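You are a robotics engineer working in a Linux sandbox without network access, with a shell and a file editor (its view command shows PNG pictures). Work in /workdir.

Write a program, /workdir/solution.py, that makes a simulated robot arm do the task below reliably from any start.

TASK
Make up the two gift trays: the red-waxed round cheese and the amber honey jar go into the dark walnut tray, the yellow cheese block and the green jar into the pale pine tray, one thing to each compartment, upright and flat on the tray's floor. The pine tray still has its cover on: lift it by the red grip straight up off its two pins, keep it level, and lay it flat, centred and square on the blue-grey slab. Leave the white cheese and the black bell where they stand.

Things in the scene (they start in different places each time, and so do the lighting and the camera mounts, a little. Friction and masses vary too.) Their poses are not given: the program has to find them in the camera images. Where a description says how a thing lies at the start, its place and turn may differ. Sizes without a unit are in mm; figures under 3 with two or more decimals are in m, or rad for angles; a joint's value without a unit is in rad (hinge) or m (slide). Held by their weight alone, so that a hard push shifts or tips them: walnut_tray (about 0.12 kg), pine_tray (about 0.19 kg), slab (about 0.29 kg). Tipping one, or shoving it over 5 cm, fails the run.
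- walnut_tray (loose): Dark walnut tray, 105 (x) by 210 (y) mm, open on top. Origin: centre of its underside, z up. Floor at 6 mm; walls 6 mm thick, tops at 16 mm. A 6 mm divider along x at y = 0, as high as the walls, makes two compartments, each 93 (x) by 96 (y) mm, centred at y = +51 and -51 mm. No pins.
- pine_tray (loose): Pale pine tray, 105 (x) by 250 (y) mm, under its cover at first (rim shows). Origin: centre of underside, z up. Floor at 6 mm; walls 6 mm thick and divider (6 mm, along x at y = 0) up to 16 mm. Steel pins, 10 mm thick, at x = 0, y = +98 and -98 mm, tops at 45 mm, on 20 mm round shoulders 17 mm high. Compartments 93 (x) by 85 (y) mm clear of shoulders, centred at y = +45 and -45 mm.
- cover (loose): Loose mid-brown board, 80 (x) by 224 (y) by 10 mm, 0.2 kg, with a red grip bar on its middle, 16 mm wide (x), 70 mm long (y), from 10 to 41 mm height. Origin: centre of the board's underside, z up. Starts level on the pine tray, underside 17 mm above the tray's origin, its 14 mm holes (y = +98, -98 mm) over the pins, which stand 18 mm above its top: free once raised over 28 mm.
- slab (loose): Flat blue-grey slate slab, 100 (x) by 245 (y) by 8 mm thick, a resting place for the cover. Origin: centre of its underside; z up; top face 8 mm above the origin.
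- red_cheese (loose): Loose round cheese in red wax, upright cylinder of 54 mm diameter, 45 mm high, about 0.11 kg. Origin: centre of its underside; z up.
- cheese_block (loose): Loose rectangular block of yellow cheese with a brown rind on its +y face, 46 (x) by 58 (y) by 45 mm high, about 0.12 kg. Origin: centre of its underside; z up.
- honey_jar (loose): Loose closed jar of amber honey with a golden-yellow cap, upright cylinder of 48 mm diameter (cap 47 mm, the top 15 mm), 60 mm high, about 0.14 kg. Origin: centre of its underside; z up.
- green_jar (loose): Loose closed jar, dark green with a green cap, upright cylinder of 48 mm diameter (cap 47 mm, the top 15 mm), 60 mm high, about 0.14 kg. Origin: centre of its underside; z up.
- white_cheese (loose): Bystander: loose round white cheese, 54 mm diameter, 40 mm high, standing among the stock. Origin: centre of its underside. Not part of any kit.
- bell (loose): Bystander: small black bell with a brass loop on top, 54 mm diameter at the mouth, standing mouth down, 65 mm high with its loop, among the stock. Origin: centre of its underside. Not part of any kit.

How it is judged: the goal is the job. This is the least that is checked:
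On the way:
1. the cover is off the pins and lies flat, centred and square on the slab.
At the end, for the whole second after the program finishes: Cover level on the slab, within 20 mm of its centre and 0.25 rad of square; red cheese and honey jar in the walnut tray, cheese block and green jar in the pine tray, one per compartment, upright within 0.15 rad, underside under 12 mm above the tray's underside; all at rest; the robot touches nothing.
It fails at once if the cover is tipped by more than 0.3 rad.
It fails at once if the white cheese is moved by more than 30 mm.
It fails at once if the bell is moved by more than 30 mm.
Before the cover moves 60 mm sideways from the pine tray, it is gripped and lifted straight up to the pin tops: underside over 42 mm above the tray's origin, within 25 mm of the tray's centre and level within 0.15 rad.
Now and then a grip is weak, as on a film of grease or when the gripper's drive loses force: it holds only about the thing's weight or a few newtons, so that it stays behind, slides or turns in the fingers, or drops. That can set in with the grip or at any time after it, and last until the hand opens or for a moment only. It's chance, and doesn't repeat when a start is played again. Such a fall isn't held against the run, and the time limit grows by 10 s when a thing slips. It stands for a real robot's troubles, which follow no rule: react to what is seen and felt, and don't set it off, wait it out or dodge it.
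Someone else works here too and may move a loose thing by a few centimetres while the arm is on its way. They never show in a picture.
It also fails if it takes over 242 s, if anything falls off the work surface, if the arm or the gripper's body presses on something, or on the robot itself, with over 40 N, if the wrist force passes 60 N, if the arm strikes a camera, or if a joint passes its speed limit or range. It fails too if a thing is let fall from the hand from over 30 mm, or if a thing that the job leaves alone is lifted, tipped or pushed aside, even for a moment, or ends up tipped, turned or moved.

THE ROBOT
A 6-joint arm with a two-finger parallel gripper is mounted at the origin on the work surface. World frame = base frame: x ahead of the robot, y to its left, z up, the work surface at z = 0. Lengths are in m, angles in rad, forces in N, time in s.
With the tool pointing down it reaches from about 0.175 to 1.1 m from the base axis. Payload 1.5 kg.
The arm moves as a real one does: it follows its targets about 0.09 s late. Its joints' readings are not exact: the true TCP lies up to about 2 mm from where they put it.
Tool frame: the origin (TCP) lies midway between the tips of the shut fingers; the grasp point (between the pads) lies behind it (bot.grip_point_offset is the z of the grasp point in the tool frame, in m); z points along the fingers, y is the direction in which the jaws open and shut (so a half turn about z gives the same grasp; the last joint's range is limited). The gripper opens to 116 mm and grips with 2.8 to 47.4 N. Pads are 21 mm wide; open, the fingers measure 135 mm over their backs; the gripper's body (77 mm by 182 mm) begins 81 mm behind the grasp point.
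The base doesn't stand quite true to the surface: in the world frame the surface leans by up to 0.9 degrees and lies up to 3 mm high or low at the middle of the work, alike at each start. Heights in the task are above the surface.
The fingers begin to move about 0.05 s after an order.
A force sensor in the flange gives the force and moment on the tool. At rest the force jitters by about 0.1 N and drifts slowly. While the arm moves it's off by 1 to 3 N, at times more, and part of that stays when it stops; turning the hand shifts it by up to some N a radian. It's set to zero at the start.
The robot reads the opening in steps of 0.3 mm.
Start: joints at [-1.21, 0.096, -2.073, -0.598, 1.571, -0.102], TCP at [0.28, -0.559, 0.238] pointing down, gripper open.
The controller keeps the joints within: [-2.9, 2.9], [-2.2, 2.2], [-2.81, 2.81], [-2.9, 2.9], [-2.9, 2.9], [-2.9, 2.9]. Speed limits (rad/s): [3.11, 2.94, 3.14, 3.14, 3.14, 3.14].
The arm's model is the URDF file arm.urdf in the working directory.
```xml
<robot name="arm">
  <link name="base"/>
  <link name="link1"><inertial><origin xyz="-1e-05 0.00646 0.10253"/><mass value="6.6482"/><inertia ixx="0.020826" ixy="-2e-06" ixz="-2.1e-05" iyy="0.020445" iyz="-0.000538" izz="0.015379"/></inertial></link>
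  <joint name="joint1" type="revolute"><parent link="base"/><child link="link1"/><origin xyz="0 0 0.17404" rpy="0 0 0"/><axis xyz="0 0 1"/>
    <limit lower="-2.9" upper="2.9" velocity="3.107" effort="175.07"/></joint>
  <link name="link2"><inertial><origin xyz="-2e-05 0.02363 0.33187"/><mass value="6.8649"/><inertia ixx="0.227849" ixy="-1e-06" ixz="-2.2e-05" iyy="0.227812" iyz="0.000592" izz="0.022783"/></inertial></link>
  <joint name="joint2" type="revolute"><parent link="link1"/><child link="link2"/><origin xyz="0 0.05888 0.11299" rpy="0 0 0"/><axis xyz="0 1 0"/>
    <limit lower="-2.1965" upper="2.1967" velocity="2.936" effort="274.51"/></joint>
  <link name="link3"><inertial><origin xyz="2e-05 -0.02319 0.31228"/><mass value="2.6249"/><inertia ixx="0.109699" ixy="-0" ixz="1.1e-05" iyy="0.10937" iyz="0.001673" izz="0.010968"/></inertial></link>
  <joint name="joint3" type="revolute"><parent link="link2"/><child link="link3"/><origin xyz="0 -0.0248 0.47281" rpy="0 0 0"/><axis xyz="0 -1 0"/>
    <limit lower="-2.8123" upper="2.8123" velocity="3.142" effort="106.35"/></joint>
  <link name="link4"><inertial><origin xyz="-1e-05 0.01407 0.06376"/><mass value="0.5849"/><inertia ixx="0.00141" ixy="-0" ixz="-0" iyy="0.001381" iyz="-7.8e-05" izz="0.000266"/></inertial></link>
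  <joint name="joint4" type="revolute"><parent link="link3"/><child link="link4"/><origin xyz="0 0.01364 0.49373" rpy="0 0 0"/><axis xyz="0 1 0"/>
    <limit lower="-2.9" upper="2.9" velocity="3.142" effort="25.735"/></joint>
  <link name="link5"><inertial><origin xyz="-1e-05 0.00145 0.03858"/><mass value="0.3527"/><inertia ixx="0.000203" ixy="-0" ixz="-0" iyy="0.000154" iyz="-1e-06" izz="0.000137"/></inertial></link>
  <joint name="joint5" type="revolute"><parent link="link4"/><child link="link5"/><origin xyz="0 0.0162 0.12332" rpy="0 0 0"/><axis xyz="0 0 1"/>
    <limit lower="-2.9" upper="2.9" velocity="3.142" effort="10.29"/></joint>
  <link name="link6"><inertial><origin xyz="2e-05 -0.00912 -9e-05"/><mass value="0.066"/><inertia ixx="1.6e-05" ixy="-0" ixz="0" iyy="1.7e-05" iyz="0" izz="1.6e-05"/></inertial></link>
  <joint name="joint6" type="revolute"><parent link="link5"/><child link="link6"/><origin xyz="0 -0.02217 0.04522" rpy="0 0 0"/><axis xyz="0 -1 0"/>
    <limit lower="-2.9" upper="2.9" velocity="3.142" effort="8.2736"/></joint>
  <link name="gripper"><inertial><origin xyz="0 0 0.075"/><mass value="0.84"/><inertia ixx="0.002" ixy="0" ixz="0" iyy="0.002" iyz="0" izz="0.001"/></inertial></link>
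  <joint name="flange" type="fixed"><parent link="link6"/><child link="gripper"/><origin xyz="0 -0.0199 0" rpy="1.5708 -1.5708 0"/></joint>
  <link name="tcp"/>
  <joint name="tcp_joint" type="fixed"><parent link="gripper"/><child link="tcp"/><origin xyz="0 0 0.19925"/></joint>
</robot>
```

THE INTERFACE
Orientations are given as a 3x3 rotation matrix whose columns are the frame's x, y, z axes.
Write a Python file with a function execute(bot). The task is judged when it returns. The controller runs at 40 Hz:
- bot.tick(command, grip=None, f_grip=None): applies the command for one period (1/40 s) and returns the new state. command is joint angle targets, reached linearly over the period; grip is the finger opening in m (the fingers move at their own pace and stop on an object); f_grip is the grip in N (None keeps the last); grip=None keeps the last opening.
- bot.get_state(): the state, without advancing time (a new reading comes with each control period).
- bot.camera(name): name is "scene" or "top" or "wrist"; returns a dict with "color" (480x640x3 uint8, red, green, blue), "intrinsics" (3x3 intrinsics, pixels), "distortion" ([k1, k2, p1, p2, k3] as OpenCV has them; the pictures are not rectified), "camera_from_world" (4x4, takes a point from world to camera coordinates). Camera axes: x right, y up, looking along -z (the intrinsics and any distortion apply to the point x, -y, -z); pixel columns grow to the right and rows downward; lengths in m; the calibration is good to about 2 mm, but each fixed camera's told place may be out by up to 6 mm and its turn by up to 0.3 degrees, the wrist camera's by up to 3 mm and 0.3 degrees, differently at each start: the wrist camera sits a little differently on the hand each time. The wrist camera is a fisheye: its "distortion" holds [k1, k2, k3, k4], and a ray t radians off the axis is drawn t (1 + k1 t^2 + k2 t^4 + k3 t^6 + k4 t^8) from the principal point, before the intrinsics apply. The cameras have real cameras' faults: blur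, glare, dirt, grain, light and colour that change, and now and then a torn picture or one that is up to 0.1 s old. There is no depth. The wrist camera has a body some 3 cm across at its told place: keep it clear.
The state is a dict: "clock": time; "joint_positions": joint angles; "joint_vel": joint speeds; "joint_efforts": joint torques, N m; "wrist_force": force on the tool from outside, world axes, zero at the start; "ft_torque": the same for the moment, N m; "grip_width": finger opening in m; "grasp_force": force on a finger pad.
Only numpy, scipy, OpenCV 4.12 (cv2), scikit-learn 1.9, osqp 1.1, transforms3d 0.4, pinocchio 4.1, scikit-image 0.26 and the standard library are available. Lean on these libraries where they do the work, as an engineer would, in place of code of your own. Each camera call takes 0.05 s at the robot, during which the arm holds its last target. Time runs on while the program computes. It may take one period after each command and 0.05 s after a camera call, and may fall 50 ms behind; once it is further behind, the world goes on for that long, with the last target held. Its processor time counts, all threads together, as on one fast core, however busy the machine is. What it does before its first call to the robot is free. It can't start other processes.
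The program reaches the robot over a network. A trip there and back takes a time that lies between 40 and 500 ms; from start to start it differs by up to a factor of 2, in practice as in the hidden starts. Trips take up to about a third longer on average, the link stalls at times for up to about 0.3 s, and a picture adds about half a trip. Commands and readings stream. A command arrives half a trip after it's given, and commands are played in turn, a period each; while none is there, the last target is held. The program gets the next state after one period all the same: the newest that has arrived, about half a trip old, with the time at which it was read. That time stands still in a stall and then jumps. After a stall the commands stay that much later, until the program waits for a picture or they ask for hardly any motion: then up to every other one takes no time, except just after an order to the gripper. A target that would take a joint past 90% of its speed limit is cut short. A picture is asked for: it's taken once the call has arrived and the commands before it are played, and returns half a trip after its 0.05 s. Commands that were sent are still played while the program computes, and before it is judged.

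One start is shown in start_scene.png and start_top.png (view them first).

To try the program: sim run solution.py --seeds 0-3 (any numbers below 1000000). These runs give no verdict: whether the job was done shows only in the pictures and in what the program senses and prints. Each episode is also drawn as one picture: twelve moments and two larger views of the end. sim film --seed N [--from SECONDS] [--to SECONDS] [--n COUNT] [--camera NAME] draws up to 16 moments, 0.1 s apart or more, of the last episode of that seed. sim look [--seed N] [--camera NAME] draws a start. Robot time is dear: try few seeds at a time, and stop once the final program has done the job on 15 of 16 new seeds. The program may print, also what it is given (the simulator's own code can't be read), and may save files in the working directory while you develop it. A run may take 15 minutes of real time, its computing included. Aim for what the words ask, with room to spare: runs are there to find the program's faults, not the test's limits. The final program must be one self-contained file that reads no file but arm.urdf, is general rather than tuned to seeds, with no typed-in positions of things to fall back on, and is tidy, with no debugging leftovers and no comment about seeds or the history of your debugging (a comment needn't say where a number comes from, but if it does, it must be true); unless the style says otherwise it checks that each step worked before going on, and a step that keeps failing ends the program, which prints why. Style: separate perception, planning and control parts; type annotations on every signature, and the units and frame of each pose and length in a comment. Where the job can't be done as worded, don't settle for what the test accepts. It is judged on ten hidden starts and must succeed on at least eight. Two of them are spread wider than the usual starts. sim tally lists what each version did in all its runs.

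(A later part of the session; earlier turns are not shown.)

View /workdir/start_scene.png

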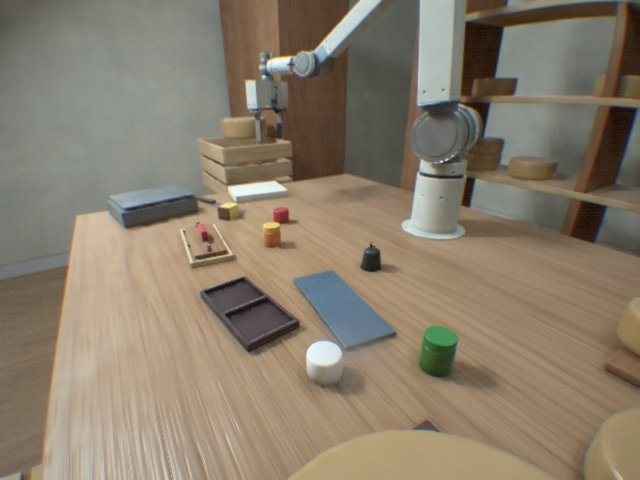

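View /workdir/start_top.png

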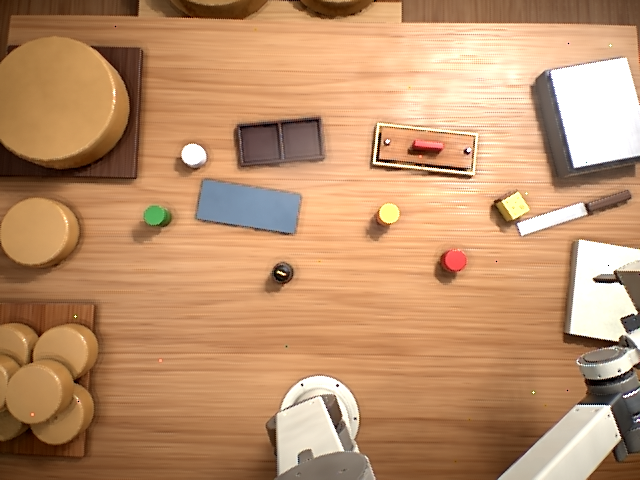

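```bash
cd /workdir && python3 - <<'E'
import re
h=open('dev/p1_head.py').read()
h=h.replace('''BODY = box(0.077, 0.182, -0.170, -0.0925)
CAMERA_AHEAD = 0.075                   # wrist camera along the tool's x
''','')
h=h.replace('''    def skin(self) -> Array:
        """Points along both outlines."""
        return np.vstack([np.vstack([ring, along(ring, np.roll(ring, -1, 0), 0.015)[0]])
                          for ring in (self.bottom, self.top)])
''','''    def faces(self) -> list[Array]:
        """The corners of each face, in order round it."""
        sides = [np.array([self.bottom[i - 1], self.bottom[i], self.top[i], self.top[i - 1]])
                 for i in range(len(self.top))]
        return [self.bottom, self.top, *sides]
''')
open('dev/p1_head.py','w').write(h)
p=open('dev/p2_perc.py').read()
a=p.index("        faces = [np.array([solid.bottom[i - 1]"); b=p.index("def map_points")
p=p[:a]+'''        shares = np.linspace(0, 1, 8, endpoint=False)[:, None, None]
        for face in solid.faces():
            outline = (face + shares * (np.roll(face, -1, 0) - face)).swapaxes(0, 1).reshape(-1, 3)
            pixels = self.project(transform(frame, outline)).astype(np.int32)
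            cv2.fillPoly(self.clear, [pixels], 0)
            cv2.polylines(self.clear, [pixels], True, 0, 13)


'''+p[b:]
p=p.replace("        self.hide(BODY, tool)\n","        cv2.fillPoly(self.clear, [BODY_PIXELS], 0)\n")
p=p.replace("box(0.040, 0.034, -0.093, -0.078, carriage_y)","box(0.024, 0.030, -0.093, -0.085, carriage_y)").replace("opening / 2 + 0.016","opening / 2 + 0.014")
p=p.replace('''COLOUR_SHARE = 0.3                     # of a match's score; the rest is for its edges
''','''COLOUR_SHARE = 0.5                     # of the edge score that is lost if the colour is wrong
''').replace('''GOOD_SCORE = 0.5
''','''FAIR_SCORE, GOOD_SCORE = 0.36, 0.48    # enough where a thing is expected, and anywhere
BODY_PIXELS = np.array([[0, 372], [50, 328], [190, 356], [320, 364], [440, 354], [548, 336],
                        [640, 410], [640, 480], [0, 480]])  # the gripper's body in the picture
''')
p=p.replace("(spots, COLOUR_SHARE / len(spots))","(spots, 0.3 / len(spots))")
p=p.replace("return (1 - COLOUR_SHARE) * edges + COLOUR_SHARE * colour","return edges * (1 - COLOUR_SHARE * (1 - colour))")
a=p.index("def refine(")
p=p[:a]+'''def refine(views: Sequence[View], thing: Thing, guess: Pose, freedom: Array) -> Match:
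    """The best pose among guess + s @ freedom: one row of pose changes per s in [-1, 1]."""
    matchers = [Matcher(view, thing, guess) for view in views]
    seen = min(matcher.seen for matcher in matchers)
    if seen < 0.25:
        return Match(guess, 0.0, seen)
    freedom = freedom[np.any(freedom != 0, axis=1)]

    def cost(shares: Array) -> Array:
        return -np.mean([matcher.score(guess + shares.T @ freedom) for matcher in matchers], axis=0)

    result = differential_evolution(
        cost, [(-1, 1)] * len(freedom), x0=np.zeros(len(freedom)), popsize=14,
        maxiter=8 * len(freedom), tol=0.004, polish=False, vectorized=True, updating="deferred",
        rng=0)
    return Match(guess + result.x @ freedom, float(-result.fun), seen)


def level_freedom(thing: Thing) -> Array:
    """The small moves left open to a thing that stands level near a known place."""
    yaw = 0.0 if thing.is_round else 0.008 / np.linalg.norm(thing.solids[0].top[0, :2])
    return np.diag([0.008, 0.008, 0.0, yaw, 0.0, 0.0])


def search(view: View, thing: Thing, guess: Pose, reach: float, turn: float,
           count: int) -> list[Match]:
    """Matches for a level thing within `reach` and `turn` of a guess, best first."""
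    matches = [refine([view], thing, pose, level_freedom(thing))
               for pose in propose(view, thing, guess, reach, turn, count)]
    return sorted(matches, key=lambda match: -match.score)


def pivot_freedom(pose: Pose, pivot: Array, turn: Array) -> Array:
    """The pose change of a small level rotation vector `turn` about the bench point `pivot`."""
    return np.r_[np.cross(turn, pose[:3] - pivot), 0.0, turn[:2]]


def refine_leaning(views: Sequence[View], thing: Thing, level: Pose) -> Match:
    """The best pose near a level one if the thing may lean, propped up on something."""
    rise = 0.022 if thing is COVER else 0.008
    guess = level + make_pose(z=rise - level[2])
    top = guess[:3] + [0.0, 0.0, thing.size[2]]
    leans = [pivot_freedom(guess, top, 0.35 * axis) for axis in np.eye(3)[:2]]
    freedom = np.vstack([level_freedom(thing) * 1.3, make_pose(z=rise), *leans])
    first = refine(views, thing, guess, freedom)
    return refine(views, thing, first.pose, freedom / 3)


def refine_in_hand(view: View, thing: Thing, expected: Pose) -> Match:
    """Where a gripped thing is, given that it may have slid down the pads or swung in them."""
    freedom = [np.r_[0.004 * view.tool[:3, 0], 0, 0, 0], np.r_[0.002 * view.tool[:3, 1], 0, 0, 0],
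               make_pose(z=0.007)]
    if thing is COVER:
        freedom.append(pivot_freedom(expected, view.tool[:3, 3], 0.15 * view.tool[:3, 1]))
    return max((refine([view], thing, expected - make_pose(z=slide), np.array(freedom))
                for slide in (0.0, 0.012, 0.024)), key=lambda match: match.score)


class Scene:
    """Where every thing was last seen."""

    def __init__(self) -> None:
        self.poses: dict[Thing, Pose] = {}

    def local(self, station: Thing, pose: Pose) -> Pose:
        """A bench pose as seen from a tray's or the slab's frame."""
        return pose_of(np.linalg.inv(frame_of(self.poses[station])) @ frame_of(pose))

    def rest_height(self, thing: Thing, pose: Pose) -> float:
        """Height of the surface that a thing at this place would stand on."""
        rests = ({PINE_TRAY: COVER_SEAT, SLAB: SLAB.size[2], WALNUT_TRAY: WALNUT_TRAY.size[2]}
                 if thing is COVER else
                 {PINE_TRAY: TRAY_FLOOR, SLAB: SLAB.size[2], WALNUT_TRAY: TRAY_FLOOR}
                 if thing in KITS else {})
        for station, height in rests.items():
            if np.all(np.abs(self.local(station, pose)[:2]) < np.array(station.size[:2]) / 2):
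                return height
        return 0.0

    def is_taken(self, thing: Thing, pose: Pose) -> bool:
        """Whether another thing of the same kind is known to be at this place."""
        kind = STATIONS if thing in STATIONS else (*KITS, *BYSTANDERS) if thing is not COVER else ()
        room = 0.08 if thing in STATIONS else 0.035
        return any(np.linalg.norm(self.poses[other][:2] - pose[:2]) < room
                   for other in kind if other is not thing and other in self.poses)

    def assign(self, sightings: Iterable[tuple[Thing, Match]]) -> None:
        """Start afresh from sightings, believing the surest first."""
        self.poses = {}
        for thing, match in sorted(sightings, key=lambda sighting: -sighting[1].score):
            believable = match.score > GOOD_SCORE and match.seen > 0.7
            if believable and thing not in self.poses and not self.is_taken(thing, match.pose):
                self.poses[thing] = match.pose

    def track(self, view: View, thing: Thing, reach: float = 0.07, least: float = FAIR_SCORE,
              least_seen: float = 0.35) -> Match | None:
        """Find a thing within `reach` of its last place and note where it is now."""
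        guess = self.poses[thing] * [1, 1, 0, 1, 0, 0]
        guess[2] = self.rest_height(thing, guess)
        turn = 0.4 if thing in STATIONS else np.pi / 2
        for match in search(view, thing, guess, reach, turn, 2 if reach < 0.1 else 4):
            height = self.rest_height(thing, match.pose)
            if height != match.pose[2]:
                moved = match.pose + make_pose(z=height - match.pose[2])
                match = refine([view], thing, moved, level_freedom(thing))
            if match.score > least and match.seen > least_seen \\
                    and not self.is_taken(thing, match.pose):
                self.poses[thing] = match.pose
                return match
        return None

    def track_nearby(self, view: View, skip: Sequence[Thing]) -> None:
        """Keep up with the things round the hand, in case one has been moved."""
        for thing, pose in self.poses.items():
            near = np.linalg.norm(pose[:2] - view.tool[:2, 3]) < 0.12 + thing.size[1] / 2
            if near and thing not in skip and Matcher(view, thing, pose).seen > 0.7:
                match = refine([view], thing, pose, level_freedom(thing) / 2)
                if match.score > GOOD_SCORE + 0.1:
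                    self.poses[thing] = match.pose
                else:
                    self.track(view, thing, least=GOOD_SCORE, least_seen=0.7)


'''
open('dev/p2_perc.py','w').write(p)
h=open('dev/p1_head.py').read()
h=h.replace("THINGS = (WALNUT_TRAY, PINE_TRAY, SLAB, COVER, *KITS, *BYSTANDERS)","STATIONS = (WALNUT_TRAY, PINE_TRAY, SLAB)\nTHINGS = (*STATIONS, COVER, *KITS, *BYSTANDERS)")
open('dev/p1_head.py','w').write(h)
E
cat > dev/p3_plan.py <<'E'
# ======================================================================================
# Planning: goals, grasps and routes
# ======================================================================================

HOVER = 0.100                          # finger tips above the bench when empty: clears every thing
LOWEST_CARRY = 0.045                   # underside of a carried thing above the bench
CARRY_MARGIN = 0.020                   # and above whatever it passes over
WRIST_RANGE = 2.6                      # hand yaw either side of the bearing from the base


@dataclass(frozen=True)
class Obstacle:
    """An upright block with rounded corners, standing on the bench."""
    pose: Pose
    half: tuple[float, float]          # half sizes of its core in x and y
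    radius: float                      # grown all round the core
    top: float

    def distance(self, points: Array) -> Array:
        """Level distance from bench points (..., 2 or 3) to the outline; negative inside."""
        turn = frame_of(make_pose(yaw=self.pose[3]))[:2, :2]
        gaps = np.abs((points[..., :2] - self.pose[:2]) @ turn) - self.half
        return (np.linalg.norm(np.maximum(gaps, 0), axis=-1)
                + np.minimum(gaps.max(axis=-1), 0) - self.radius)


def obstacles(scene: Scene, but: Thing) -> list[Obstacle]:
    """Everything on the bench but one thing."""
    found = []
    for thing, pose in scene.poses.items():
        if thing is but:
            continue
        if thing.is_round:
            found.append(Obstacle(pose, (0.0, 0.0), thing.size[0] / 2, pose[2] + thing.size[2]))
        else:
            found += [Obstacle(pose, tuple(solid.top[0, :2]), 0.0, pose[2] + solid.top[0, 2])
                      for solid in thing.solids[:2 if thing is COVER else 1]]
    pins = transform(frame_of(scene.poses[PINE_TRAY]), np.array([[0, PIN_Y, 0], [0, -PIN_Y, 0]]))
    return found + [Obstacle(make_pose(*pin), (0.0, 0.0), PIN_RADIUS, PIN_TOP) for pin in pins]


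def station_of(thing: Thing) -> Thing:
    return SLAB if thing is COVER else KITS[thing]


def is_in_place(scene: Scene, thing: Thing) -> bool:
    """Whether a thing lies as the job wants it, with room to spare."""
    station = station_of(thing)
    local = scene.local(station, scene.poses[thing])
    if tilt(local) > 0.08:
        return False
    if thing is COVER:
        return np.linalg.norm(local[:2]) < 0.010 and abs(wrap(local[3], np.pi)) < 0.08
    side = np.sign(local[1])
    base = transform(frame_of(local), thing.solids[0].bottom)[:, :2]
    room = np.array([0.0465, station.compartment_y - 0.003])
    inside = np.all(np.abs(base - [0.0, side * station.compartment_y]) < room - 0.002)
    return bool(inside) and side in free_sides(scene, thing)


def free_sides(scene: Scene, thing: Thing) -> list[int]:
    """The compartments (sign of y) of a thing's tray that no other thing stands in."""
    tray = KITS[thing]
    others = [scene.local(tray, scene.poses[other]) for other in KITS if other is not thing]
    return [side for side in (-1, 1) if not any(
        abs(x) < 0.05 and 0 < side * y < tray.size[1] / 2 for x, y, *_ in others)]


def choose_side(scene: Scene, thing: Thing) -> int:
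    """The free compartment for a thing: the far one first, so the next need not pass over it."""
    if thing is COVER:
        return 0
    sides, tray = free_sides(scene, thing), KITS[thing]
    if not sides:
        raise Failure(f"the {tray.name} has no free compartment for the {thing.name}")
    partner = next(other for other in KITS if other is not thing and KITS[other] is tray)
    return min(sides, key=lambda side: side * scene.local(tray, scene.poses[partner])[1])


def reachable_yaw(yaw: float, period: float, place: Array, near: float) -> float:
    """Of the hand yaws `yaw` + k `period` that the wrist can take at a place, the nearest."""
    bearing = np.arctan2(place[1], place[0])
    options = bearing + wrap(yaw - bearing, period) + period * np.arange(-2, 3)
    options = options[np.abs(options - bearing) < WRIST_RANGE]
    return float(options[np.argmin(np.abs(options - near))])


@dataclass(frozen=True)
class Grasp:
    hand: Pose
    width: float                       # of the thing between the pads
    opening: float                     # of the jaws on the way down
    clearance: float                   # between the fingers and everything else


def plan_grasp(scene: Scene, thing: Thing, near_yaw: float) -> Grasp:
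    """The grasp from above that keeps the fingers clearest, and then turns the hand least."""
    pose, others = scene.poses[thing], obstacles(scene, thing)
    across_x, across_y = 2 * np.abs(thing.solids[0].bottom[:, :2]).max(axis=0)
    turns = ([(turn, across_x) for turn in np.linspace(0, np.pi, 18, endpoint=False)]
             if thing.is_round else [(np.pi / 2, across_x)] if thing is COVER
             else [(np.pi / 2, across_x), (0.0, across_y)])
    tips = transform(frame_of(pose), np.array([[0.0, 0.0, thing.grip_height]]))[0]
    grasps = []
    for (turn, width), gap in product(turns, (0.013, 0.009, 0.006)):
        hand = np.r_[tips, reachable_yaw(pose[3] + turn, np.pi, tips, near_yaw), pose[4:]]
        reach = width / 2 + gap + FINGER_THICKNESS
        corners = np.array(list(product(np.array([-1, 0, 1]) * PAD_WIDTH / 2,
                                        (-reach, -width / 2, width / 2, reach), [0.0])))
        points = transform(tool_frame(hand), corners)
        clearance = min(np.maximum(other.distance(points), 2 * (points[:, 2] - other.top)).min()
                        for other in others)
        grasps.append(Grasp(hand, width, width + 2 * gap, float(clearance)))

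    def merit(grasp: Grasp) -> float:
        room = min(grasp.clearance, 0.02) + 0.4 * min(grasp.clearance, grasp.opening - grasp.width)
        return min(room, 0.02 + 0.4 * (grasp.opening - grasp.width)) \
            - 0.002 * abs(grasp.hand[3] - near_yaw)

    return max(grasps, key=merit)


def plan_set_down(scene: Scene, thing: Thing, side: int, in_tool: Frame, near_yaw: float) -> Pose:
    """The hand pose that rests a held thing in its place, with the jaws across the station."""
    station = station_of(thing)
    floor = SLAB.size[2] if thing is COVER else TRAY_FLOOR
    frame = frame_of(scene.poses[station])
    place = transform(frame, np.array([[0.0, side * station.compartment_y, floor]]))[0]
    hand = make_pose(yaw=reachable_yaw(scene.poses[station][3] + np.pi / 2, np.pi, place, near_yaw))
    hand[:3] = place - (tool_frame(hand) @ in_tool)[:3, 3]
    return hand


def footprint(thing: Thing, hands: Array) -> tuple[Array, float]:
    """Centres (..., N, 2) and radius of discs that cover a held thing and the fingers."""
    offsets = np.array([-0.08, -0.04, 0.0, 0.04, 0.08] if thing is COVER else [0.0])
    forward = np.stack([np.cos(hands[..., 3]), np.sin(hands[..., 3])], -1)
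    centres = hands[..., None, :2] + offsets[:, None] * forward[..., None, :]
    return centres, 0.052 if thing is COVER else 0.040


@dataclass(frozen=True)
class Route:
    hands: Array                       # (N, 6) hand poses
    cost: float


def plan_route(scene: Scene, thing: Thing, hang: float, start: Pose, goal: Pose) -> Route:
    """A low, level route for a thing whose underside hangs `hang` below the finger tips.

    It bends round other things where it can, so that a dropped thing lands on the bare bench.
    """
    share = np.linspace(0, 1, 41)[:, None]
    line = (start + share * (goal - start)) * [1, 1, 0, 1, 0, 0]
    chord = goal[:2] - start[:2]
    length = np.linalg.norm(chord)
    aside = make_pose(-chord[1], chord[0]) / max(length, 1e-6) * min(length, 0.36)
    bends = np.array(list(product(np.linspace(-1, 1, 9), repeat=2)))
    weights = 3 * share * (1 - share) * np.hstack([1 - share, share])
    routes = line + (bends @ weights.T)[..., None] * aside

    steps = np.linalg.norm(np.gradient(routes[..., :2], axis=1), axis=2)
    centres, radius = footprint(thing, routes)
    outside = np.any((routes[..., :2] < WORK_AREA[0] + 0.07)
                     | (routes[..., :2] > WORK_AREA[1] - 0.07), axis=2)
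    prices, heights = 1.0 + 100.0 * outside, np.full(len(routes), LOWEST_CARRY)
    for other in obstacles(scene, thing):
        gaps = other.distance(centres).min(axis=2) - radius
        prices += (gaps < 0.005) * (10.0 if other.top > 0.03 else 2.0)
        passed = gaps.min(axis=1) < 0.012
        heights = np.maximum(heights, passed * (other.top + CARRY_MARGIN))
    costs = (steps * prices).sum(axis=1) + 5.0 * heights
    best = np.argmin(costs)
    return Route(routes[best] + make_pose(z=heights[best] + hang), float(costs[best]))


def is_bare_below(scene: Scene, thing: Thing, hand: Pose) -> bool:
    """Whether a held thing could be put straight down on the bench and let go."""
    centres, radius = footprint(thing, hand)
    return all(other.distance(centres).min() > radius + 0.015 for other in obstacles(scene, thing))


E
cat > dev/p4_ctrl.py <<'E'
# ======================================================================================
# Control: smooth moves, the gripper, touch and the camera
# ======================================================================================

PERIOD = 1 / 40
BASE_FROM_BENCH = frame_of(make_pose(z=0.0007, lean_x=-0.004, lean_y=0.004))  # measured by touch
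FREE_SPEED, CARRY_SPEED, CLOSE_SPEED = 0.50, 0.30, 0.14  # peak, m/s
TOUCH_SPEED = 0.010                    # m/s
ACCELERATION = 0.9                     # peak, m/s^2
JOINT_SPEED = 1.9                      # peak, rad/s
FIRM_GRIP = 28.0
SOFT_GRIP = 8.0                        # lets a thing slide in the pads before it presses hard
TOUCH_FORCE = 3.5


class Arm:
    """The robot, commanded in hand poses in the bench frame."""

    def __init__(self, bot: Any) -> None:
        self.bot = bot
        self.model = pin.buildModelFromUrdf("arm.urdf")
        self.data = self.model.createData()
        self.tcp = self.model.getFrameId("tcp")
        self.state = bot.get_state()
        self.joints = np.array(self.state["joint_positions"])  # last target sent
        self.hand = pose_of(self.tool(self.joints) @ FLIP)     # the same, as a hand pose
        self.camera_shift = np.zeros(3)                        # true less told place, tool frame

    @property
    def opening(self) -> float:
        return float(self.state["grip_width"])

    def tool(self, joints: Array) -> Frame:
        """Bench-from-tool transform at these joint angles."""
        pin.framesForwardKinematics(self.model, self.data, joints)
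        return np.linalg.inv(BASE_FROM_BENCH) @ self.data.oMf[self.tcp].homogeneous

    def solve(self, hand: Pose, joints: Array) -> Array:
        """Joint angles for a hand pose, by Newton steps from nearby ones."""
        goal = BASE_FROM_BENCH @ tool_frame(hand)
        for _ in range(20):
            pin.framesForwardKinematics(self.model, self.data, joints)
            now = self.data.oMf[self.tcp]
            error = np.r_[goal[:3, 3] - now.translation, pin.log3(goal[:3, :3] @ now.rotation.T)]
            if np.abs(error).max() < 1e-5:
                if np.all(np.abs(joints) < self.model.upperPositionLimit - 0.03):
                    return joints
                break
            jacobian = pin.computeFrameJacobian(self.model, self.data, joints, self.tcp,
                                                pin.LOCAL_WORLD_ALIGNED)
            joints = joints + np.linalg.solve(jacobian, error)
        raise Failure(f"the hand cannot reach {np.round(hand[:4], 3)}")

    def hold(self, seconds: float) -> None:
        for _ in range(round(seconds / PERIOD)):
            self.state = self.bot.tick(self.joints)

    def wait_for(self, done: Callable[[], bool], seconds: float) -> bool:
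        """Hold still until a condition on the readings is met; False if it is not in time."""
        for _ in range(round(seconds / PERIOD)):
            if done():
                return True
            self.hold(PERIOD)
        return False

    def follow(self, hands: Array, speed: float, alarm: Callable[[], bool] | None = None) -> bool:
        """Run through closely spaced hand poses, with least jerk. An alarm brakes: False."""
        joints = [self.joints]
        for hand in hands[1:]:
            joints.append(self.solve(hand, joints[-1]))
        nodes = np.hstack([hands, joints])
        lengths = np.linalg.norm(np.diff(hands[:, :3], axis=0), axis=1)
        times = np.maximum(lengths / speed, np.abs(np.diff(joints, axis=0)).max(1) / JOINT_SPEED)
        marks = np.r_[0.0, np.cumsum(times + 1e-9)]
        duration = max(1.875 * marks[-1], np.sqrt(5.8 * lengths.sum() / ACCELERATION),
                       min(0.6, 30 * marks[-1]))
        phase, rate, braking = 0.0, 1.0, False
        while phase < 1.0 and rate > 0.0:
            phase = min(1.0, phase + rate * PERIOD / duration)
            mark = marks[-1] * phase ** 3 * (10 - 15 * phase + 6 * phase ** 2)
            node = np.array([np.interp(mark, marks, column) for column in nodes.T])
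            self.hand, self.joints = node[:6], node[6:]
            self.hold(PERIOD)
            braking = braking or (alarm is not None and alarm())
            rate -= braking * PERIOD / 0.3
        return not braking

    def move(self, goal: Pose, speed: float, alarm: Callable[[], bool] | None = None) -> bool:
        """Go straight to a hand pose."""
        count = 3 + int(np.linalg.norm((goal - self.hand) * [1, 1, 1, 0.1, 0.1, 0.1]) / 0.01)
        return self.follow(np.linspace(self.hand, goal, count), speed, alarm)

    def move_to_height(self, height: float, speed: float,
                       alarm: Callable[[], bool] | None = None) -> bool:
        return self.move(self.hand + make_pose(z=height - self.hand[2]), speed, alarm)

    def settle(self) -> None:
        """Wait until the readings show the arm at rest on its target."""
        goal = self.tool(self.joints)[:3, 3]

        def arrived() -> bool:
            gap = np.linalg.norm(self.tool(self.state["joint_positions"])[:3, 3] - goal)
            return gap < 0.001 and np.abs(self.state["joint_vel"]).max() < 0.015

        self.wait_for(arrived, 1.5)

    def touch_down(self, lowest: float) -> bool:
        """Creep down until the wrist feels support, no lower than a height. True if it did."""
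        self.settle()
        self.hold(0.1)
        free_force = self.state["wrist_force"][2]

        def supported() -> bool:
            return self.state["wrist_force"][2] - free_force > TOUCH_FORCE

        while self.hand[2] > lowest and not supported():
            self.hand = self.hand - make_pose(z=TOUCH_SPEED * PERIOD)
            self.joints = self.solve(self.hand, self.joints)
            self.hold(PERIOD)
        return self.wait_for(supported, 0.6)

    def order_grip(self, opening: float, force: float) -> None:
        self.state = self.bot.tick(self.joints, grip=opening, f_grip=force)

    def open_to(self, opening: float) -> None:
        self.order_grip(opening, FIRM_GRIP)
        if not self.wait_for(lambda: abs(self.opening - opening) < 0.002, 3.0):
            raise Failure("the fingers do not open")

    def close_on(self, width: float) -> bool:
        """Shut the fingers; True if they end up pressing on something of about this width."""
        self.order_grip(0.0, FIRM_GRIP)
        self.wait_for(lambda: self.state["grasp_force"] > 0.7 * FIRM_GRIP
                      or self.opening < width - 0.008, 2.0)
        self.hold(0.15)
        return abs(self.opening - width) < 0.005 and self.state["grasp_force"] > 0.5 * FIRM_GRIP

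    def look(self) -> View:
        """A wrist picture from where the hand is, once it has stopped shaking."""
        self.hold(0.3)
        picture = self.bot.camera("wrist")
        self.state = self.bot.get_state()
        tool = self.tool(self.state["joint_positions"])
        camera = np.linalg.inv(picture["camera_from_world"] @ BASE_FROM_BENCH) @ FLIP
        camera[:3, 3] += tool[:3, :3] @ self.camera_shift
        return View(picture, camera, tool, self.opening)


E
cat > dev/p5_job.py <<'E'
# ======================================================================================
# The job
# ======================================================================================

SURVEY_HEIGHT = 0.25                   # finger tips above the bench
TRIAL_LIFT = 0.018                     # keeps the cover on its pins
MOST_SLIDE, MOST_SWING = 0.005, 0.07   # in the fingers, before a grip counts as slipping
TRIES = 5


@dataclass(frozen=True)
class Load:
    """A thing in the hand."""
    thing: Thing
    width: float                       # finger opening on it
    in_tool: Frame                     # tool-from-thing, as gripped
    first_seen: Frame                  # the same as the camera had it then, its bias included
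    slide: float = 0.0                 # down the pads since then
    swing: float = 0.0                 # rad turned in the pads since then

    @property
    def hang(self) -> float:
        """Depth of the thing's lowest point below the finger tips."""
        return self.in_tool[2, 3] + self.slide + self.swing * self.thing.size[1] / 2

    @property
    def is_slipping(self) -> bool:
        return self.slide > MOST_SLIDE or self.swing > MOST_SWING


class Job:
    def __init__(self, arm: Arm) -> None:
        self.arm = arm
        self.scene = Scene()
        self.dropped: set[Thing] = set()  # may have rolled away or come to rest leaning

    def report(self, text: str) -> None:
        print(f"{self.arm.state['clock']:6.1f} s  {text}")

    def run(self) -> None:
        self.survey()
        self.align_camera()
        pending = [COVER, *KITS]
        for _ in range(3):
            while pending:
                thing = self.choose_next(pending)
                self.deliver(thing)
                pending.remove(thing)
            pending = self.inspect()
            if not pending:
                self.report("both trays are made up")
                return
        raise Failure("still out of place: " + ", ".join(thing.name for thing in pending))

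    def choose_next(self, pending: Sequence[Thing]) -> Thing:
        """The cover first; then the nearest thing, leaving hemmed-in ones for later."""
        def effort(thing: Thing) -> float:
            grasp = plan_grasp(self.scene, thing, self.arm.hand[3])
            return np.linalg.norm(grasp.hand[:2] - self.arm.hand[:2]) + (grasp.clearance < 0.006)
        return COVER if COVER in pending else min(pending, key=effort)

    def deliver(self, thing: Thing) -> None:
        """Move a thing until it is seen to be in its place."""
        for tries_left in range(TRIES, -1, -1):
            try:
                grasp = self.find(thing)
                if is_in_place(self.scene, thing):
                    self.report(f"the {thing.name} is in place")
                    return
                if tries_left:
                    side = choose_side(self.scene, thing)
                    self.place(self.pick(thing, grasp), side)
            except Setback as setback:
                self.report(f"{thing.name}: {setback}")
        raise Failure(f"the {thing.name} is not in place after {TRIES} tries")

    # ---- looking ----

    def look_from(self, x: float, y: float, height: float, yaw: float) -> View:
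        """Take the empty hand over a place and take a picture."""
        if self.arm.hand[2] < HOVER - 0.001:
            self.arm.move_to_height(HOVER, CARRY_SPEED)
        self.arm.move(make_pose(x, y, height, yaw), FREE_SPEED)
        return self.arm.look()

    def survey(self) -> None:
        """Sweep over the work area until every thing has been seen."""
        (x, y), (depth, width) = WORK_AREA.mean(axis=0), WORK_AREA[1] - WORK_AREA[0]
        sweeps = ((x - 0.15 * depth, (-1, 0, 1)), (x - 0.3 * depth, (1.2, 0.4, -0.4, -1.2)),
                  (x + 0.05 * depth, (-1.2, -0.4, 0.4, 1.2)))
        sightings = []
        for sweep_x, stops in sweeps:
            for stop in stops:
                view = self.look_from(sweep_x, y + stop * width / 4, SURVEY_HEIGHT, 0.0)
                for thing in THINGS:
                    guess = make_pose(*view.eye[:2], COVER_SEAT if thing is COVER else 0.0)
                    sightings += [(thing, match)
                                  for match in search(view, thing, guess, 0.27, np.pi / 2, 2)]
            self.scene.assign(sightings)
            missing = [thing.name for thing in THINGS if thing not in self.scene.poses]
            if not missing:
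                return
        raise Failure("not found: " + ", ".join(missing))

    def align_camera(self) -> None:
        """See the cover from opposite sides: half the difference is the camera mount's error."""
        yaw = plan_grasp(self.scene, COVER, self.arm.hand[3]).hand[3]
        place, seen_at = self.scene.poses[COVER][:2], []
        for look_yaw in (yaw, yaw - np.pi * np.sign(yaw)):
            view = self.look_from(*place, HOVER, look_yaw)
            if self.scene.track(view, COVER) is None:
                return
            seen_at.append(self.scene.poses[COVER][:3])
        shift = view.tool[:3, :3].T @ (seen_at[0] - seen_at[1]) / 2
        if np.linalg.norm(shift) < 0.007:
            self.arm.camera_shift = shift

    def find(self, thing: Thing) -> Grasp:
        """Bring the hand over a thing, look, and plan its grasp from where it is now."""
        if thing in self.dropped:
            self.find_dropped(thing)
            return plan_grasp(self.scene, thing, self.arm.hand[3])
        grasp = plan_grasp(self.scene, thing, self.arm.hand[3])
        for _ in range(4):
            self.arm.order_grip(grasp.opening, FIRM_GRIP)
            view = self.look_from(*grasp.hand[:2], HOVER, grasp.hand[3])
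            if self.scene.track(view, thing) or self.scene.track(view := self.arm.look(), thing):
                self.scene.track_nearby(view, [thing])
                grasp = plan_grasp(self.scene, thing, self.arm.hand[3])
                if np.linalg.norm(grasp.hand[:2] - self.arm.hand[:2]) < 0.012:
                    return grasp
            else:
                break
        self.dropped.add(thing)
        raise Setback("not seen where it was")

    def find_dropped(self, thing: Thing) -> None:
        """Search widely for a thing, then measure it from two sides in case it leans."""
        self.arm.order_grip(FULL_OPENING, FIRM_GRIP)
        place = self.scene.poses[thing][:2]
        for yaw in (self.arm.hand[3], reachable_yaw(self.arm.hand[3] + np.pi / 2, np.pi, place, 0)):
            view = self.look_from(*place, SURVEY_HEIGHT - 0.05, yaw)
            if self.scene.track(view, thing, reach=0.22, least=FAIR_SCORE - 0.06):
                break
        else:
            raise Setback("not seen standing anywhere near")
        place = self.scene.poses[thing][:2]
        yaw = reachable_yaw(np.arctan2(place[1], place[0]) + np.pi / 2, np.pi, place, yaw)
        views = [self.look_from(*place, HOVER + 0.02, look_yaw)
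                 for look_yaw in (yaw, reachable_yaw(yaw + np.pi, 2 * np.pi, place, 0.0))]
        self.scene.track(views[1], thing, least=FAIR_SCORE - 0.06)
        self.scene.track_nearby(views[1], [thing])
        level = refine(views, thing, self.scene.poses[thing], level_freedom(thing))
        leaning = refine_leaning(views, thing, level.pose)
        best = leaning if leaning.score > level.score + 0.06 else level
        if best.score < FAIR_SCORE + 0.04:
            raise Setback("seen, but not standing on its base")
        self.scene.poses[thing] = best.pose
        self.dropped.discard(thing)

    def inspect(self) -> list[Thing]:
        """Look at each station once more; return what is not in its place."""
        pending, stations = [], list(STATIONS)
        while stations:
            station = min(stations, key=lambda s: np.linalg.norm(
                self.scene.poses[s][:2] - self.arm.hand[:2]))
            stations.remove(station)
            pose = self.scene.poses[station]
            yaw = reachable_yaw(pose[3] + np.pi / 2, np.pi, pose, self.arm.hand[3])
            view = self.look_from(*pose[:2], HOVER + 0.04, yaw)
            self.scene.track(view, station)
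            pending += [thing for thing in (COVER, *KITS) if station_of(thing) is station
                        and not (self.scene.track(view, thing) and is_in_place(self.scene, thing))]
        return pending

    # ---- handling ----

    def pick(self, thing: Thing, grasp: Grasp) -> Load:
        """Grip a thing, lift it a little and see that it has come along."""
        arm, pose = self.arm, self.scene.poses[thing]
        if grasp.clearance < 0.002:
            raise Setback("no room for the fingers")
        arm.open_to(grasp.opening)
        back = frame_of(grasp.hand)[:3, 2]
        arm.move(grasp.hand + make_pose(*back * (HOVER - grasp.hand[2])), FREE_SPEED)
        arm.move(grasp.hand, CLOSE_SPEED)
        if not arm.close_on(grasp.width):
            arm.open_to(grasp.opening)
            raise Setback("the fingers got no firm grip")

        view = arm.look()
        in_tool = np.linalg.inv(tool_frame(grasp.hand)) @ frame_of(pose)
        in_tool[1, 3] = 0.0
        expected = pose_of(view.tool @ in_tool)
        match = refine([view], thing, expected, np.diag([0.006, 0.006, 0.007, 0, 0, 0]))
        load = Load(thing, arm.opening, in_tool, np.linalg.inv(view.tool) @ frame_of(match.pose))

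        arm.move_to_height(grasp.hand[2] + TRIAL_LIFT, CLOSE_SPEED)
        checked, _ = self.check(load)
        if checked is None or checked.is_slipping:
            self.lower(grasp.hand[2] + (checked.slide if checked else 0.0), 0.008)
            arm.open_to(grasp.opening)
            raise Setback("slipped as it was lifted")
        return checked

    def check(self, load: Load) -> tuple[Load | None, View]:
        """Look at the thing in the hand: how it has shifted, or None if it is not seen there."""
        for _ in range(2):
            view = self.arm.look()
            if self.arm.opening < load.width - 0.008:
                break
            match = refine_in_hand(view, load.thing, pose_of(view.tool @ load.first_seen))
            if match.score > FAIR_SCORE:
                now = np.linalg.inv(view.tool) @ frame_of(match.pose)
                swing = np.linalg.norm(np.cross(now[:3, 2], load.first_seen[:3, 2]))
                for solid in load.thing.solids:
                    view.hide(solid, frame_of(match.pose))
                slide = max(0.0, now[2, 3] - load.first_seen[2, 3])
                return replace(load, slide=slide, swing=float(swing)), view
        return None, view

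    def lower(self, rest: float, doubt: float) -> bool:
        """Lower the hand to about the height where its load rests, by feel within `doubt`."""
        self.arm.move_to_height(min(self.arm.hand[2], rest + doubt + 0.012), CLOSE_SPEED)
        self.arm.order_grip(0.0, SOFT_GRIP)
        self.arm.move_to_height(min(self.arm.hand[2], rest + doubt), CLOSE_SPEED)
        return self.arm.touch_down(rest - 0.005)

    def let_go(self, load: Load) -> None:
        """Open the fingers, note where the thing should now be, and rise clear of it."""
        pose = pose_of(tool_frame(self.arm.hand) @ load.in_tool)
        self.scene.poses[load.thing] = pose * [1, 1, 0, 1, 0, 0]
        self.scene.poses[load.thing][2] = self.scene.rest_height(load.thing, pose)
        self.arm.open_to(load.width + 0.016)
        self.arm.move_to_height(max(HOVER, self.arm.hand[2]), CLOSE_SPEED * 1.5)

    def carry(self, load: Load, goal: Pose) -> tuple[Load, View]:
        """Carry a thing to above a hand pose, and look at it there."""
        arm = self.arm
        for _ in range(4):
            least_force = 0.5 * min(arm.state["grasp_force"], FIRM_GRIP)

            def alarm() -> bool:
                return arm.opening < load.width - 0.003 or arm.state["grasp_force"] < least_force

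            route = plan_route(self.scene, load.thing, load.hang, arm.hand, goal).hands
            arrived = (arm.move(route[0], CLOSE_SPEED, alarm)
                       and arm.follow(route, CARRY_SPEED, alarm))
            load, view = self.check_or_give_up(load)
            if arrived:
                return load, view
            if is_bare_below(self.scene, load.thing, arm.hand):
                self.lower(load.hang, 0.012)
                self.let_go(load)
                raise Setback("the grip went weak, so it was put down")
            load = replace(load, width=arm.opening)
        return load, view

    def check_or_give_up(self, load: Load) -> tuple[Load, View]:
        """Look at the thing in the hand; if it has gone, or hangs badly, free the hand."""
        checked, view = self.check(load)
        if checked is not None:
            return checked, view
        if self.arm.opening > load.width - 0.008:
            below = [other.top for other in obstacles(self.scene, load.thing)
                     if other.distance(self.arm.hand) < 0.04]
            self.lower(max(below, default=0.0) + load.in_tool[2, 3], 0.035)
        self.let_go(load)
        self.dropped.add(load.thing)
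        raise Setback("slipped out of the grip")

    def place(self, load: Load, side: int) -> None:
        """Carry a thing to its station, aim afresh from there, and set it down by feel."""
        arm, scene, thing = self.arm, self.scene, load.thing

        def rest() -> Pose:
            return plan_set_down(scene, thing, side, load.in_tool, arm.hand[3])

        for _ in range(3):
            aim = rest()
            load, view = self.carry(load, self.viewpoint(load, aim))
            if scene.track(view, station_of(thing)) is None:
                self.report(f"the {station_of(thing).name} was not seen; looking again")
                continue
            scene.track_nearby(view, [thing, station_of(thing)])
            if np.linalg.norm(rest()[:2] - aim[:2]) < 0.015 or thing is COVER:
                break
        goal = rest()
        if np.linalg.norm(goal[:2] - arm.hand[:2]) > 0.015:
            load, _ = self.carry(load, goal)
        arm.move(np.r_[goal[:2], arm.hand[2], goal[3:]], CLOSE_SPEED)
        felt = self.lower(goal[2] + load.slide, 0.006 + load.swing * thing.size[1] / 2)
        if not felt:
            self.report(f"{thing.name}: set down without feeling the support")
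        self.let_go(load)

    def viewpoint(self, load: Load, rest: Pose) -> Pose:
        """Where to stop and look at the station: the cover would hide the slab from overhead."""
        if load.thing is not COVER:
            return rest
        aside = make_pose(*0.11 * tool_frame(rest)[:3, 1])
        return min((rest + aside, rest - aside), key=lambda hand: sum(
            plan_route(self.scene, COVER, load.hang, start, goal).cost
            for start, goal in ((self.arm.hand, hand), (hand, rest))))


def execute(bot: Any) -> None:
    cv2.setNumThreads(1)
    job = Job(Arm(bot))
    try:
        job.run()
    except Failure as failure:
        job.report(f"stopped: {failure}")
    job.arm.hold(0.5)
E
cat > dev/wrap.py <<'E'


# ---- development recorder ----
import pickle, hashlib, time, builtins, traceback
_execute = execute
def execute(bot):
    REC = dict(views=[], ticks=[], log=[])
    st = dict(fn=None)
    def save():
        if st['fn']: pickle.dump(REC, open(st['fn'], 'wb'))
    class B:
        def tick(s, q, **k):
            r = bot.tick(q, **k); REC['ticks'].append((r['clock'], r['grip_width'], r['grasp_force'], *r['wrist_force'], *r['joint_positions'], *q)); return r
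        def get_state(s): return bot.get_state()
        def camera(s, n): return bot.camera(n)
    def now(): return REC['ticks'][-1][0] if REC['ticks'] else 0
    def log(t):
        REC['log'].append(t)
        if st['fn']: open(st['fn'][:-3]+'log','a').write(t+'\n')
    vi = View.__init__
    def init(self, picture, camera, tool, opening):
        if not st['fn']:
            st['fn'] = 'dev/rec/' + hashlib.md5(picture['color'].tobytes()).hexdigest()[:6] + '.pkl'; print('rec', st['fn']); open(st['fn'][:-3]+'log','w')
        vi(self, picture, camera, tool, opening); self.idx = len(REC['views'])
        v=dict(picture=picture, camera=camera, tool=tool, opening=opening, fits=[], t=now()); REC['views'].append(v)
        log(f'{now():6.1f} view {self.idx} at {np.round(tool[:3,3]*1000)} yaw {np.arctan2(tool[1,0],tool[0,0]):.2f} w {opening*1000:.1f}')
    View.__init__ = init
    rf = refine
    def refine2(views, thing, guess, freedom):
        m = rf(views, thing, guess, freedom)
        for v in views: REC['views'][v.idx]['fits'].append((thing.name, m.pose, m.score, m.seen))
        if m.score > 0.3 or v.idx>2: log(f'         {thing.name:13} {m.score:.2f} seen {m.seen:.2f} ' + ' '.join(f'{x*1000:6.1f}' for x in m.pose[:3]) + ' ' + ' '.join(f'{x:5.2f}' for x in m.pose[3:]))
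        return m
    globals()['refine'] = refine2
    rp = Job.report
    def report(self, text): rp(self, text); log(f'{now():6.1f} ## {text}')
    Job.report = report
    td = Arm.touch_down
    def touch(self, lowest):
        n=len(REC['ticks']); r = td(self, lowest); T=np.array(REC['ticks'][n:]); 
        i=np.argmax(T[:,5]-np.median(T[:8,5])>2); z=self.tool(T[i,6:12])[2,3]
        log(f'{now():6.1f} touch {r} at {np.round(self.hand[:2]*1000)} contact-nominal {(z-lowest-.005)*1000:.1f} end {(self.hand[2]-lowest-.005)*1000:.1f} F {T[:,5].max()-T[0,5]:.1f}'); return r
    Arm.touch_down = touch
    ck = Job.check
    def check(self, load):
        l, v = ck(self, load); log(f'{now():6.1f} check ' + (f'slide {l.slide*1000:.1f} swing {l.swing:.3f}' if l else 'NONE') + f' F {self.arm.state["grasp_force"]:.1f} shift {np.round(self.arm.camera_shift*1000,1)}'); return l, v
    Job.check = check
    pk = Job.pick
    def pick(self, thing, g):
        log(f'{now():6.1f} pick {thing.name} open {g.opening*1000:.0f} clr {g.clearance*1000:.1f}'); return pk(self, thing, g)
    Job.pick = pick
    try: _execute(B())
    except Exception: traceback.print_exc(); raise
    finally: save()
E
cat > dev/build.sh <<'E'
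cd /workdir; cat dev/p1_head.py dev/p2_perc.py dev/p3_plan.py dev/p4_ctrl.py dev/p5_job.py > solution.py; cat solution.py dev/wrap.py > dev/run.py; cp solution.py /tmp/S.py
E
mkdir -p dev/rec; sh dev/build.sh; sed -i "/^open('\/tmp\/S.py/d" dev/t1.py; OMP_NUM_THREADS=1 python3 dev/t1.py | cut -c1-120| tail -28
```

```text
0.04431009292602539 2.094144582748413
0.040270328521728516 1.834082841873169
0.03841757774353027 2.0112788677215576
0.030905723571777344 2.1261582374572754
walnut tray   0.66 0.40  468 -331    0 | 0.42 0.41  651  -75    0 | 0.18 0.16  649   67    0 | 0.30 0.23  636  251    0
pine tray     0.34 0.29  651  -66    0 | 0.44 0.32  629  232    0 | 0.54 0.34  631  233    0 | 0.53 0.27  634  231    0
slab          0.76 0.39  654  -62    0 | 0.81 0.53  655  -60    0 | 0.38 0.24  638  230    0 | 0.38 0.23  641  230    0
cover         0.07 0.05  613 -573   17 | 0.60 0.41  630  233   17 | 0.65 0.35  631  233   17 | 0.66 0.33  634  233   17
red cheese    0.65 0.29  338 -366    0 | 0.33 0.31  457  217    0 | 0.33 0.22  457  223    0 | 0.29 0.14  462  223    0
honey jar     0.68 0.39  546  -91    0 | 0.70 0.38  546  -91    0 | 0.35 0.24  458  227    0 | 0.36 0.14  464  225    0
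cheese block  0.36 0.19  547  -84    0 | 0.60 0.26  499   -6    0 | 0.26 0.16  499   27    0 | 0.15 0.14  461  216    0
green jar     0.77 0.34  460 -119    0 | 0.73 0.30  459 -120    0 | 0.35 0.25  458  227    0 | 0.35 0.14  464  225    0
white cheese  0.36 0.30  335 -366    0 | 0.70 0.33  457  220    0 | 0.69 0.24  457  221    0 | 0.65 0.16  460  220    0
bell          0.23 0.09  459 -115    0 | 0.28 0.25  455 -132    0 | 0.57 0.12  396  372    0 | 0.49 0.14  400  371    0
0.031284332275390625 1.9292044639587402
0.025839805603027344 1.3365733623504639
0.018188953399658203 1.2834131717681885
0.017666339874267578 1.7103734016418457
walnut tray   0.41 0.40  557 -345    0 | 0.57 0.37  501  248    0 | 0.65 0.35  501  251    0 | 0.70 0.47  501  254    0
pine tray     0.37 0.25  555 -328    0 | 0.58 0.37  639   41    0 | 0.47 0.28  641   39    0 | 0.30 0.28  500  233    0
slab          0.81 0.52  557 -327    0 | 0.29 0.25  555 -304    0 | 0.34 0.29  640   32    0 | 0.29 0.27  504  237    0
cover         0.08 0.07  598 -102   17 | 0.64 0.04  639   42   17 | 0.62 0.44  640   39   17 | 0.06 0.05  582  421   17
red cheese    0.45 0.35  465  -73    0 | 0.80 0.41  464  -72    0 | 0.34 0.20  484   26    0 | 0.17 0.11  344  271    0
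honey jar     0.71 0.41  361 -273    0 | 0.71 0.45  361 -277    0 | 0.38 0.29  351  274    0 | 0.35 0.13  354  273    0
cheese block  0.26 0.19  358 -270    0 | 0.43 0.22  357 -284    0 | 0.61 0.15  347  272    0 | 0.60 0.19  347  275    0
green jar     0.80 0.35  415 -373    0 | 0.42 0.39  484   24    0 | 0.28 0.20  484   41    0 | 0.18 0.13  354  273    0
white cheese  0.50 0.38  464  -67    0 | 0.81 0.42  484   26    0 | 0.71 0.22  485   24    0 | 0.17 0.13  342  271    0
bell          0.31 0.28  406 -378    0 | 0.16 0.13  478   27    0 | 0.54 0.16  380  408    0 | 0.52 0.21  380  410    0
```

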